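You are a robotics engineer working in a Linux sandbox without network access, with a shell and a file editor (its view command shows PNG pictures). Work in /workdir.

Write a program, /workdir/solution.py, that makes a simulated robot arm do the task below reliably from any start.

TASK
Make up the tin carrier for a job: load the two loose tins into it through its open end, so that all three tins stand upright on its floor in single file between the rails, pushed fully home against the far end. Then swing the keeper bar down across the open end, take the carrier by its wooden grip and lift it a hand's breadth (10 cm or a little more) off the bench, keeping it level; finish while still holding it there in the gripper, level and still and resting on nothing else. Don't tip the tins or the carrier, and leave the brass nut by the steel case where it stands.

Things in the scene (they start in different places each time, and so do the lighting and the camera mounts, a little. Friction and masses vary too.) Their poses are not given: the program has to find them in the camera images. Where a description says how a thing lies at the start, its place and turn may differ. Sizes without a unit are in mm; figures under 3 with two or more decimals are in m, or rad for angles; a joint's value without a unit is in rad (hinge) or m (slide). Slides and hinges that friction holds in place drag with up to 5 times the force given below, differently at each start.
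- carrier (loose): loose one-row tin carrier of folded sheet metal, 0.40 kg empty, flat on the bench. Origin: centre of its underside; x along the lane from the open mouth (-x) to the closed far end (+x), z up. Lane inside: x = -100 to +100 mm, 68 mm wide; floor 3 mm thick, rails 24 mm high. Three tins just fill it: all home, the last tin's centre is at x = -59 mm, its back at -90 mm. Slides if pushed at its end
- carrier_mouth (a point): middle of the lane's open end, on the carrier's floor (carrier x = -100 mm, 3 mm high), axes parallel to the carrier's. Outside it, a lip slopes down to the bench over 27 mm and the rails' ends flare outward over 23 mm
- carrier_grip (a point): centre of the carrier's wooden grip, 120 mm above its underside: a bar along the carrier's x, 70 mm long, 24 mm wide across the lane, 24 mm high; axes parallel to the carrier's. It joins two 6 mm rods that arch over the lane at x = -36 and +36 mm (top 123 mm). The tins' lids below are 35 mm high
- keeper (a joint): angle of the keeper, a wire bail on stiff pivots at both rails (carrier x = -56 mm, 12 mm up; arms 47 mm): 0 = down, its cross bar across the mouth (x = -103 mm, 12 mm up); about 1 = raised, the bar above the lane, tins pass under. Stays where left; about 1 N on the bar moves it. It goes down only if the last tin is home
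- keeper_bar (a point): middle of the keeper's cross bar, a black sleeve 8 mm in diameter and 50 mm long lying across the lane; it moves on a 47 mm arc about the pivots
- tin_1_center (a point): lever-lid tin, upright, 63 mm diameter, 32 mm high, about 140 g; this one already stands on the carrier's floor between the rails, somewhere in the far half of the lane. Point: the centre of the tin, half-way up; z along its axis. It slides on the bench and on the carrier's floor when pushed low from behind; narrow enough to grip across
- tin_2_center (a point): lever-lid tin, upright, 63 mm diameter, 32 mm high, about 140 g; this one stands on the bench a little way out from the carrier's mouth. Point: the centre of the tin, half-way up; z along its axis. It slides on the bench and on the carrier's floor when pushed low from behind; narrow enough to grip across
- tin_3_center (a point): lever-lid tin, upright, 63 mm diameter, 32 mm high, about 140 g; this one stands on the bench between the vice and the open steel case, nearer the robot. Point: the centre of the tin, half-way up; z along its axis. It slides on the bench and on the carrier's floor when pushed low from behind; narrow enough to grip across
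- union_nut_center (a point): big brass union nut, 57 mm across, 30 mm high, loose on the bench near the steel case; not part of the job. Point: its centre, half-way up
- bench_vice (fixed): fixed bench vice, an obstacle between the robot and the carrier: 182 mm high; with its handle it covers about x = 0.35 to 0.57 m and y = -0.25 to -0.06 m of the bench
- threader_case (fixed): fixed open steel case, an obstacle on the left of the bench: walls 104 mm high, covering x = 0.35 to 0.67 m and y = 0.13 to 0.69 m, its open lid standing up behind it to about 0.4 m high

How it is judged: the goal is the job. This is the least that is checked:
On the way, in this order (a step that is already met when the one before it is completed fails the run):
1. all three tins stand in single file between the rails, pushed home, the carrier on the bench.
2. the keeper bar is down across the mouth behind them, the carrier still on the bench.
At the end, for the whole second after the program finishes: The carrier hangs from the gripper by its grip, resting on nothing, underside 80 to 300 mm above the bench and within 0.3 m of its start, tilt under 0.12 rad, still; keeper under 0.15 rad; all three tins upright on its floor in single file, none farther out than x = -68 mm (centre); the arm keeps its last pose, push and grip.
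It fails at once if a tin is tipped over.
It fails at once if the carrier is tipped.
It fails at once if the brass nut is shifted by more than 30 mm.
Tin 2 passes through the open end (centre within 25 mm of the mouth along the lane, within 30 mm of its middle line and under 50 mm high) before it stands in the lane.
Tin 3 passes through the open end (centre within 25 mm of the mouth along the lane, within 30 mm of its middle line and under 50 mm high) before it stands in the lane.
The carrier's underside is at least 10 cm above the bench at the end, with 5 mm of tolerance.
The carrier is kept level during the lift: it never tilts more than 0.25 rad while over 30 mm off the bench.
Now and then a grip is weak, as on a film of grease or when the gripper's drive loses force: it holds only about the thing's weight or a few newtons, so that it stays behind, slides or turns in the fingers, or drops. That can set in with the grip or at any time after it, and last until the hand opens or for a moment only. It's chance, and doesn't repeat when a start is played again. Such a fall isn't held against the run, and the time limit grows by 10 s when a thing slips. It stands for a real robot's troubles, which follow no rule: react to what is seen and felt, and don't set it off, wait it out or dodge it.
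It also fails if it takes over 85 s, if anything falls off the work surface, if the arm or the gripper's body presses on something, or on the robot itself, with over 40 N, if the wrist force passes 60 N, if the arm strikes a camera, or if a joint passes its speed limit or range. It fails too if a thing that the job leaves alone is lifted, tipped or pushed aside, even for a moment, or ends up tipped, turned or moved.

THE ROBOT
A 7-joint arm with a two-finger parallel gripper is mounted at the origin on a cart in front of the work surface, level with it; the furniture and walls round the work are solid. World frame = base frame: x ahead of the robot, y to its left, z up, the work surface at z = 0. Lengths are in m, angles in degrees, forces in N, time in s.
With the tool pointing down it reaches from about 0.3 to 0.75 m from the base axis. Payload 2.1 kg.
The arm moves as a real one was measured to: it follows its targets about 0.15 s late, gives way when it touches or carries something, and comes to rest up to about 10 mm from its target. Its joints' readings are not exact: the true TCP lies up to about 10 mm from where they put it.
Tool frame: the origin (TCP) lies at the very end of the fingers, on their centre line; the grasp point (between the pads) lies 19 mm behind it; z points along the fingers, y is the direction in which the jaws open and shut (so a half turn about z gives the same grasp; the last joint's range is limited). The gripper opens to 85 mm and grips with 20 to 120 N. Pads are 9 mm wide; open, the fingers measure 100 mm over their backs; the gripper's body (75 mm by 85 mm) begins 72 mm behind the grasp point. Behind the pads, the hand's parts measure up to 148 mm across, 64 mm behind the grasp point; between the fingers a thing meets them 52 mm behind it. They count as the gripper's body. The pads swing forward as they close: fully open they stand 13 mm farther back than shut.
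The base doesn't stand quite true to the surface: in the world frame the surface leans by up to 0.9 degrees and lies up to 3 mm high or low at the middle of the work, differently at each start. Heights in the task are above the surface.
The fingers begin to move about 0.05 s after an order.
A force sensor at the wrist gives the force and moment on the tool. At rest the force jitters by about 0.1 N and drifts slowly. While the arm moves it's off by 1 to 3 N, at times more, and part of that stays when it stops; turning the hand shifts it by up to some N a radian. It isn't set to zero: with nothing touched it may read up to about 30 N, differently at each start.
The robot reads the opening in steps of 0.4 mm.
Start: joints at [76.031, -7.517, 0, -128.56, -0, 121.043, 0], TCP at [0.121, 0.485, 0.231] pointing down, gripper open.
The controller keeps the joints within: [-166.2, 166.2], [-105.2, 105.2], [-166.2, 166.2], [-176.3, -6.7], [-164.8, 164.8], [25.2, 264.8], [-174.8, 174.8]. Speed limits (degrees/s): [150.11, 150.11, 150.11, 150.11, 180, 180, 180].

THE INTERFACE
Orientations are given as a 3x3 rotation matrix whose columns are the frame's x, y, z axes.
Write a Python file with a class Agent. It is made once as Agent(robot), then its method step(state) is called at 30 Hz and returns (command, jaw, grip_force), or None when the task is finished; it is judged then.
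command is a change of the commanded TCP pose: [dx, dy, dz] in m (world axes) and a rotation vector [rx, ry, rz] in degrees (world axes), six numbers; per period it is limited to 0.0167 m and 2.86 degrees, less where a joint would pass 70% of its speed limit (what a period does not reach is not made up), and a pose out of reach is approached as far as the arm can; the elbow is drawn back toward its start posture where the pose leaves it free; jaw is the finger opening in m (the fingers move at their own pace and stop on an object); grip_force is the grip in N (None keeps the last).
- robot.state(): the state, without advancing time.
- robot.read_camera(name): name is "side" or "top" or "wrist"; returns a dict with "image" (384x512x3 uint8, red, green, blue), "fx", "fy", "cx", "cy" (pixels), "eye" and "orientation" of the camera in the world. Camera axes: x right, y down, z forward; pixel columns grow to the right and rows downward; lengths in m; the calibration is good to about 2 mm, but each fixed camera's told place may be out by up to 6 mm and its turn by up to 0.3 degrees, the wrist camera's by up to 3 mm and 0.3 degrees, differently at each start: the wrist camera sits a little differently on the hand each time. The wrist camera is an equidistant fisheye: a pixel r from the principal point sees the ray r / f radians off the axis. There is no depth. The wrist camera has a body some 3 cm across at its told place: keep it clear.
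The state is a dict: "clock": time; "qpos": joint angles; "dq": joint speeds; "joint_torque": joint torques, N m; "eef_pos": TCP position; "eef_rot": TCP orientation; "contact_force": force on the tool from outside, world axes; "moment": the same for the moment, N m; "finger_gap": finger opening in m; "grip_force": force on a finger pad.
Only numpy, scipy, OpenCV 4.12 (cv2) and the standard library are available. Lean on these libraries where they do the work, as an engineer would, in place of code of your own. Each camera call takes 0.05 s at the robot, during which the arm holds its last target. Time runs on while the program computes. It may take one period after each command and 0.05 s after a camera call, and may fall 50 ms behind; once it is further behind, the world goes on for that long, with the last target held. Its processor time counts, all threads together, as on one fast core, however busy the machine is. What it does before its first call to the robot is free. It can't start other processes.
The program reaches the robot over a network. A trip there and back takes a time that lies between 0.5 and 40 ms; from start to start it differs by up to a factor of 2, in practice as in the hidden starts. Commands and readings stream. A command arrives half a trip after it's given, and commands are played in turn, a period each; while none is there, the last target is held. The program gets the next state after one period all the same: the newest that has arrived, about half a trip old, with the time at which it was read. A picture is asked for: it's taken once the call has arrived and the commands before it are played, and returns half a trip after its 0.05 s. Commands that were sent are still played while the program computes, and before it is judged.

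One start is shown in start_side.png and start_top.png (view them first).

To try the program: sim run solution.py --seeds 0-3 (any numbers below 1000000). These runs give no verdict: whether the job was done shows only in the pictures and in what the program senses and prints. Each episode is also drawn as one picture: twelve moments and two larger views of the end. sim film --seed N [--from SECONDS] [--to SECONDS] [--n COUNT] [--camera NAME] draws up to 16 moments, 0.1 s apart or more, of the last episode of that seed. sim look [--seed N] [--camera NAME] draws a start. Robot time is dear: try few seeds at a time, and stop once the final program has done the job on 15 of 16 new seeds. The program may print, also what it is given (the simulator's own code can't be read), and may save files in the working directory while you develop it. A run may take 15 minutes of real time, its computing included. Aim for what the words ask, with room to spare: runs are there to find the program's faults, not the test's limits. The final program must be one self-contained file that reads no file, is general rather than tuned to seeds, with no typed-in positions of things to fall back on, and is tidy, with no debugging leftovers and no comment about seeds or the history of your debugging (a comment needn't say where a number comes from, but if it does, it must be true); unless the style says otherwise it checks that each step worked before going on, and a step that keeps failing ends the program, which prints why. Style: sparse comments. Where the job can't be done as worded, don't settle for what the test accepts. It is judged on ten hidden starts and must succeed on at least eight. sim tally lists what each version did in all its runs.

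View /workdir/start_side.png

View /workdir/start_top.png

```bash
cd /workdir; ls -la; sim --help; nproc; python3 -c "import cv2,scipy,numpy;print(cv2.__version__,scipy.__version__,numpy.__version__)"
```

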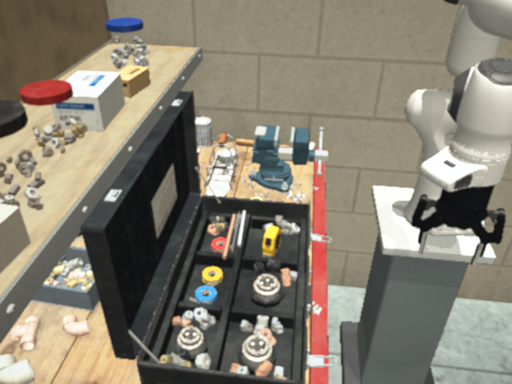

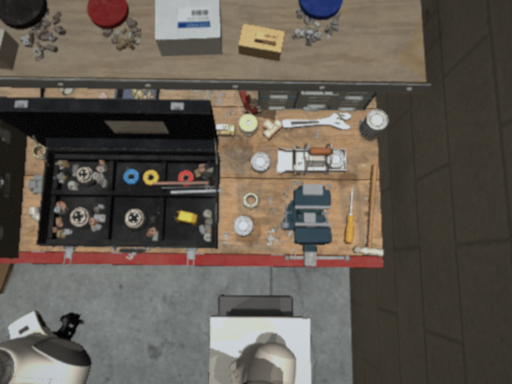

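```text
total 548
drwxr-xr-x  3 agent agent   4096 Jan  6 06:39 .
drwxr-xr-x 23 root  root    4096 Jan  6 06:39 ..
drwxr-xr-x  2 agent agent   4096 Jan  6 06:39 pics
-rw-r--r--  1 agent agent 275358 Jan  1  1970 start_side.png
-rw-r--r--  1 agent agent 266995 Jan  1  1970 start_top.png
usage: sim [-h] {run,look,film,tally} ...

positional arguments:
  {run,look,film,tally}

options:
  -h, --help            show this help message and exit
4
4.12.0 1.16.1 2.3.5
```

```bash
cd /workdir; sim run --help; sim look --help; sim film --help; for s in 0 1 2 3 4 5; do sim look --seed $s --camera top; done; sim look --seed 0 --camera wrist; sim look --seed 0; ls pics
```

```text
usage: sim run [-h] [--seeds SEEDS] [--film] program

positional arguments:
  program

options:
  -h, --help     show this help message and exit
  --seeds SEEDS
  --film
usage: sim look [-h] [--seed SEED] [--camera CAMERA]

options:
  -h, --help       show this help message and exit
  --seed SEED
  --camera CAMERA
usage: sim film [-h] [--seed SEED] [--from START] [--to STOP] [--n N]
                [--camera CAMERA]

options:
  -h, --help       show this help message and exit
  --seed SEED
  --from START
  --to STOP
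  --n N
  --camera CAMERA
picture: /workdir/pics/look_1.png
picture: /workdir/pics/look_2.png
picture: /workdir/pics/look_3.png
picture: /workdir/pics/look_4.png
picture: /workdir/pics/look_5.png
picture: /workdir/pics/look_6.png
picture: /workdir/pics/look_7.png
picture: /workdir/pics/look_8.png
look_1.png
look_2.png
look_3.png
look_4.png
look_5.png
look_6.png
look_7.png
look_8.png
```

```bash
cd /workdir; python3 -c "
import cv2,numpy as np
for i in range(1,9): print(cv2.imread(f'pics/look_{i}.png').shape)
ims=[cv2.resize(cv2.imread(f'pics/look_{i}.png')[85:275,200:400],None,fx=3,fy=3,interpolation=cv2.INTER_CUBIC) for i in range(1,7)]
cv2.imwrite('m.png',np.vstack([np.hstack(ims[:3]),np.hstack(ims[3:])]))"
```

View /workdir/m.png

View /workdir/pics/look_7.png

View /workdir/pics/look_8.png

```text
(384, 512, 3)
(384, 512, 3)
(384, 512, 3)
(384, 512, 3)
(384, 512, 3)
(384, 512, 3)
(384, 512, 3)
(384, 512, 3)
```

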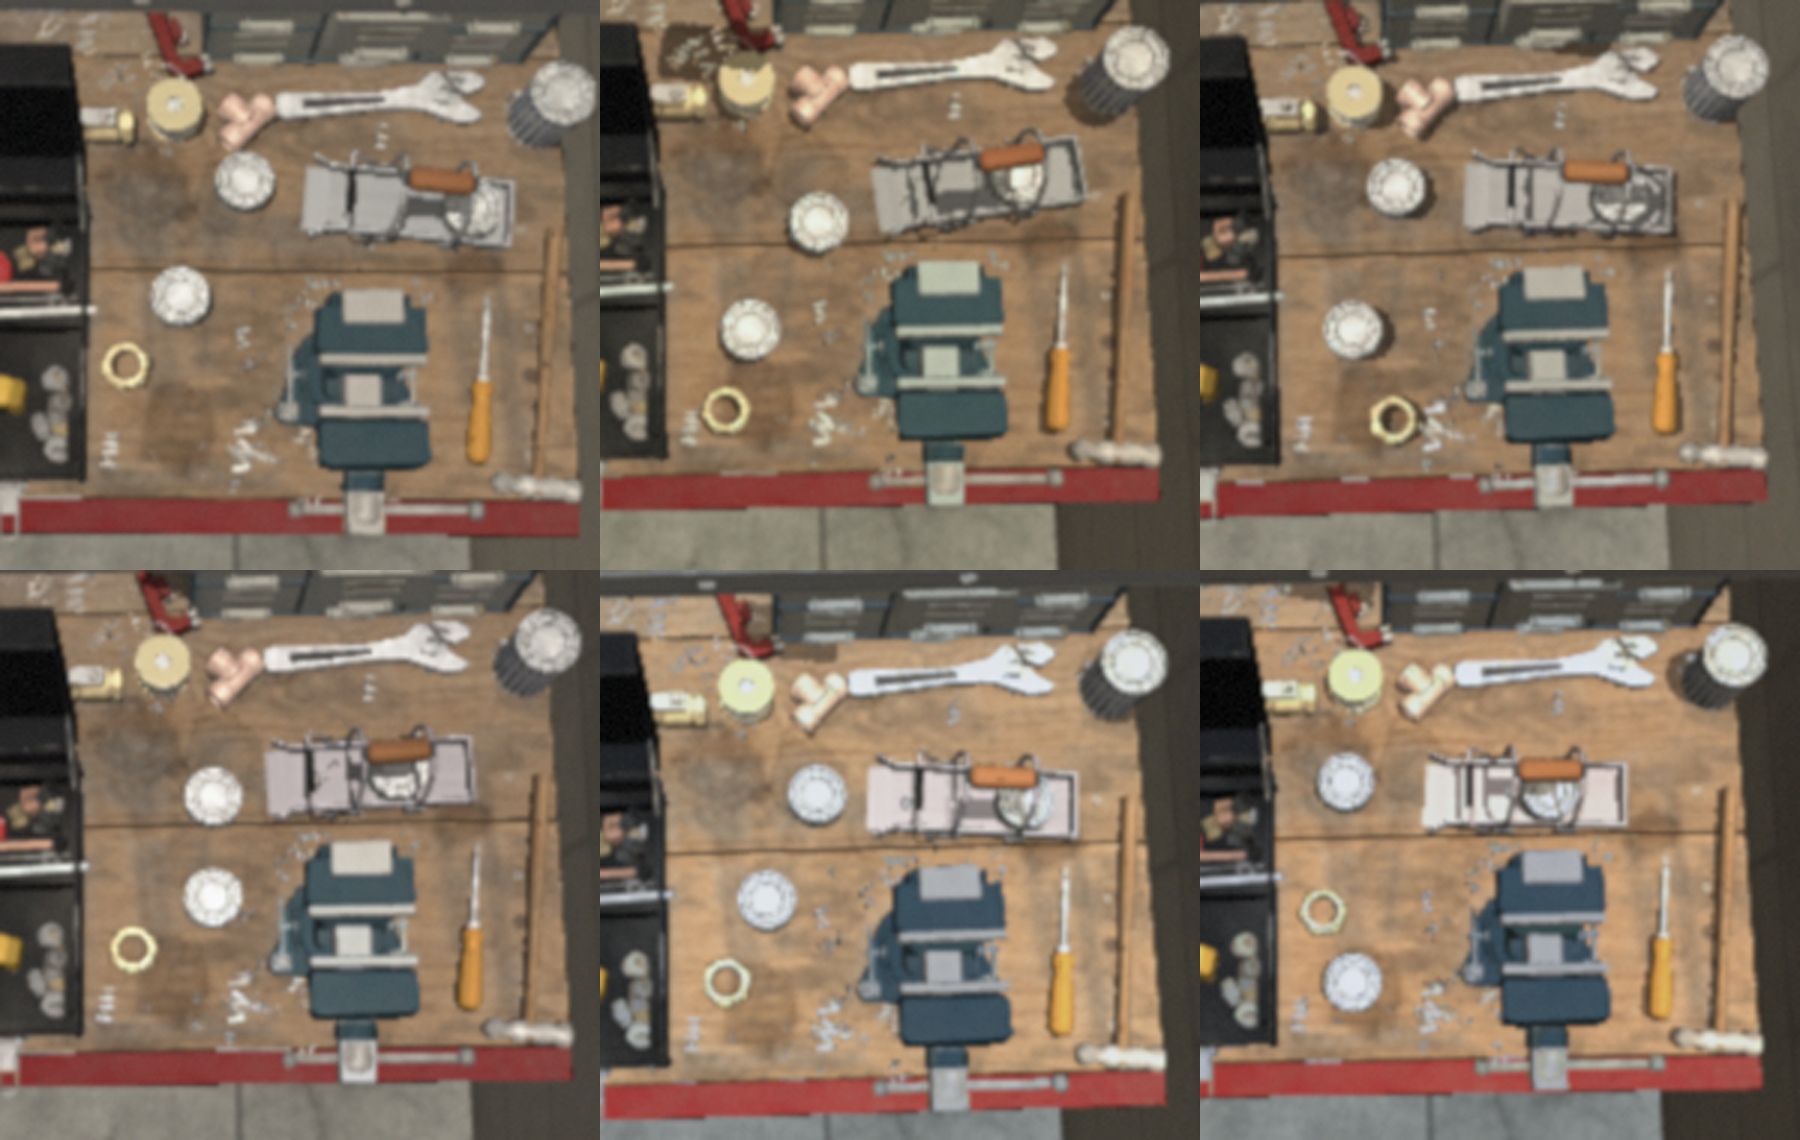

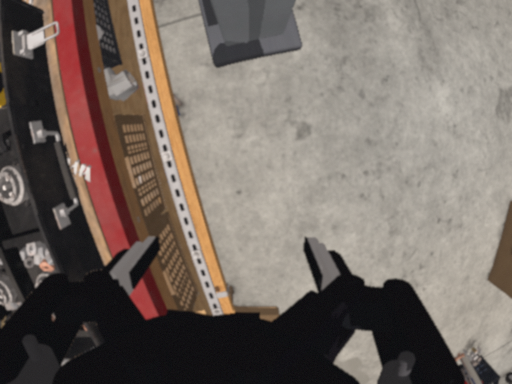

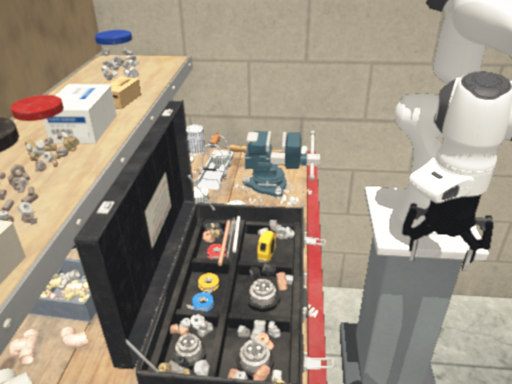

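```bash
cd /workdir; mkdir -p d; cat > probe0.py <<'E'
import numpy as np, pickle
np.set_printoptions(precision=4,suppress=True)
class Agent:
    def __init__(s,robot):
        s.r=robot
    def step(s,st):
        print(st)
        for n in ('top','side','wrist'):
            c=s.r.read_camera(n)
            print(n,{k:v for k,v in c.items() if k!='image'})
        R=np.array(st['eef_rot']);p=np.array(st['eef_pos'])
        print(R.T@(np.array(c['eye'])-p));print(R.T@np.array(c['orientation']))
        return None
E
sim run probe0.py --seeds 0
```

```text
seed 0: ran (1.53 s)
  peaks (forces smoothed over 0.04 s; joint_speed as a share of its limit): {'wrist_N': 0.03, 'joint_speed': 0.0}
  printed:
    {'clock': 0.0, 'qpos': array([  76.0311,   -7.5599,    0.0008, -128.6156,    0.    ,  121.041 ,
              0.0008]), 'dq': array([-0.0388, -0.0189, -0.0524,  0.0024,  0.0058,  0.0525,  0.0044]), 'joint_torque': array([ -0.068 , -26.4923,  -0.2026,  23.1678,   0.68  ,   2.4074,
             0.0695]), 'eef_pos': array([0.1206, 0.4849, 0.2312]), 'eef_rot': array([[ 0.2414,  0.9704, -0.0001],
           [ 0.9704, -0.2414, -0.0002],
           [-0.0003,  0.    , -1.    ]]), 'contact_force': array([  4.479 ,   8.5842, -14.3771]), 'moment': array([ 0.2247, -0.2824, -0.1008]), 'grip_force': 0.0, 'finger_gap': 0.08546999999999999}
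    top {'fx': 419.9350678273555, 'fy': 419.9350678273555, 'cx': 248.72406473163508, 'cy': 189.78922829085917, 'eye': array([0.3346, 0.066 , 1.398 ]), 'orientation': array([[ 0.0026, -0.9879,  0.155 ],
           [-1.    , -0.0016,  0.0065],
           [-0.0062, -0.155 , -0.9879]])}
    side {'fx': 446.76448806840403, 'fy': 446.76448806840403, 'cx': 250.1648685026861, 'cy': 187.73093020367236, 'eye': array([0.3957, 1.1506, 0.8301]), 'orientation': array([[-0.9946, -0.0471,  0.0926],
           [-0.1032,  0.5479, -0.8301],
           [-0.0116, -0.8352, -0.5498]])}
    wrist {'fx': 297.3186396354542, 'fy': 297.3186396354542, 'cx': 254.7501379198592, 'cy': 191.74720961891333, 'eye': array([0.0886, 0.4212, 0.4033]), 'orientation': array([[-0.9703,  0.2344,  0.0594],
           [ 0.2418,  0.9404,  0.239 ],
           [ 0.0001,  0.2463, -0.9692]])}
    [-0.0696 -0.0157 -0.1721]
    [[ 0.0004  0.9691  0.2466]
     [-1.      0.0004 -0.    ]
     [-0.0002 -0.2466  0.9691]]
1 run
```

```bash
cd /workdir; python3 -c "
import cv2,numpy as np
a=cv2.resize(cv2.imread('pics/look_1.png'),None,fx=2,fy=2,interpolation=cv2.INTER_CUBIC)
b=cv2.resize(cv2.imread('pics/look_8.png'),None,fx=2,fy=2,interpolation=cv2.INTER_CUBIC)
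cv2.imwrite('m.png',np.hstack([a,b]))"
```

View /workdir/m.png

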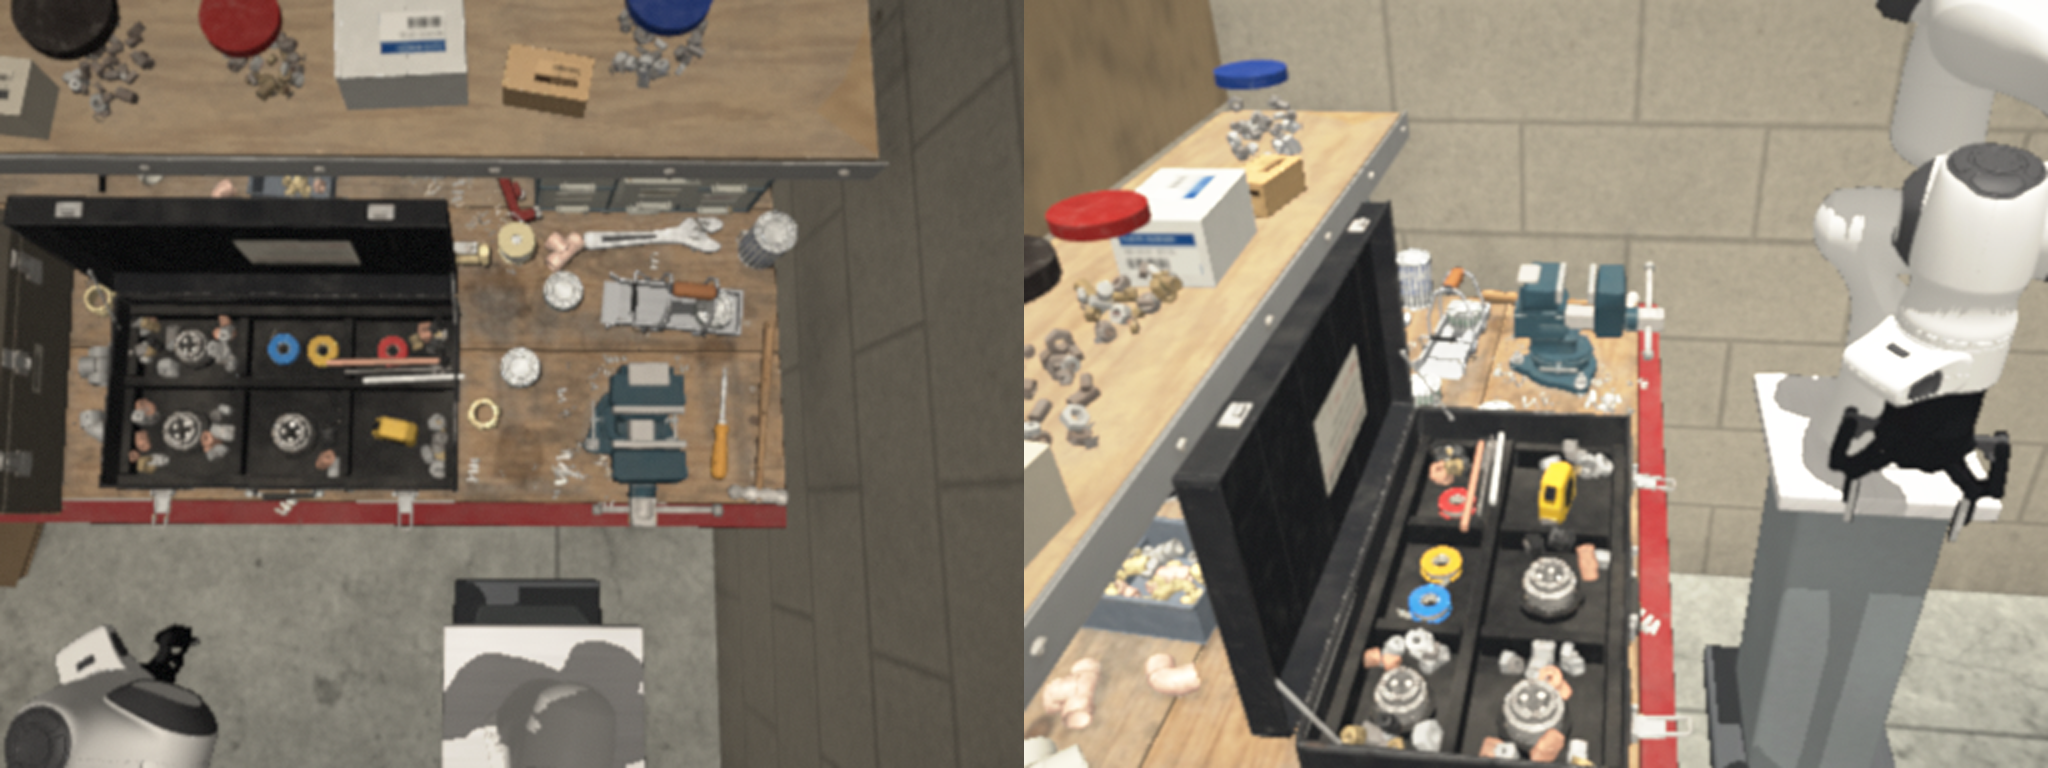

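```bash
cd /workdir; cat > tri.py <<'E'
import numpy as np
T=dict(f=419.935,c=(248.72,189.79),e=np.array([0.3346,0.066,1.398]),R=np.array([[0.0026,-0.9879,0.155],[-1,-0.0016,0.0065],[-0.0062,-0.155,-0.9879]]))
S=dict(f=446.76,c=(250.16,187.73),e=np.array([0.3957,1.1506,0.8301]),R=np.array([[-0.9946,-0.0471,0.0926],[-0.1032,0.5479,-0.8301],[-0.0116,-0.8352,-0.5498]]))
def ray(C,u,v):
    d=C['R']@np.array([(u-C['c'][0])/C['f'],(v-C['c'][1])/C['f'],1]);return d/np.linalg.norm(d)
def tri(a,b):
    d1=ray(T,a[0]/2,a[1]/2);d2=ray(S,(b[0]-1024)/2,b[1]/2)
    t=np.linalg.lstsq(np.c_[d1,-d2],S['e']-T['e'],rcond=None)[0]
    return (T['e']+t[0]*d1).round(3),(S['e']+t[1]*d2).round(3)
print('shelf',tri((884,161),(1406,113)))
print('lid',tri((447,200),(1368,204)),tri((449,222),(1391,204)))
print('case corner',tri((458,488),(1630,416)))
print('grip',tri((693,290),(1455,277)))
print('vice jaw',tri((650,374),(1529,272)))
for n,p,z in [('tin2',(563,290),.032),('tin3',(520,367),.032),('nut',(483,412),.03),('tee',(560,255),.02),('spool',(516,240),.05),('pipe',(464,378),.11),('wrench',(620,245),.01)]:
    d=ray(T,p[0]/2,p[1]/2);print(n,(T['e']+d*(z-T['e'][2])/d[2]).round(3))
E
python3 tri.py
```

```text
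shelf (array([ 0.794, -0.438,  0.341]), array([ 0.783, -0.439,  0.337]))
lid (array([0.715, 0.136, 0.406]), array([0.701, 0.134, 0.4  ])) (array([0.687, 0.133, 0.405]), array([0.673, 0.131, 0.4  ]))
case corner (array([0.37 , 0.135, 0.098]), array([0.362, 0.135, 0.098]))
grip (array([ 0.678, -0.232,  0.116]), array([ 0.67 , -0.233,  0.114]))
vice jaw (array([ 0.536, -0.152,  0.171]), array([ 0.531, -0.152,  0.17 ]))
tin2 [ 0.701 -0.034  0.032]
tin3 [0.57  0.038 0.032]
nut [0.495 0.099 0.03 ]
tee [ 0.765 -0.031  0.02 ]
spool [0.782 0.045 0.05 ]
pipe [0.539 0.126 0.11 ]
wrench [ 0.786 -0.134  0.01 ]
```

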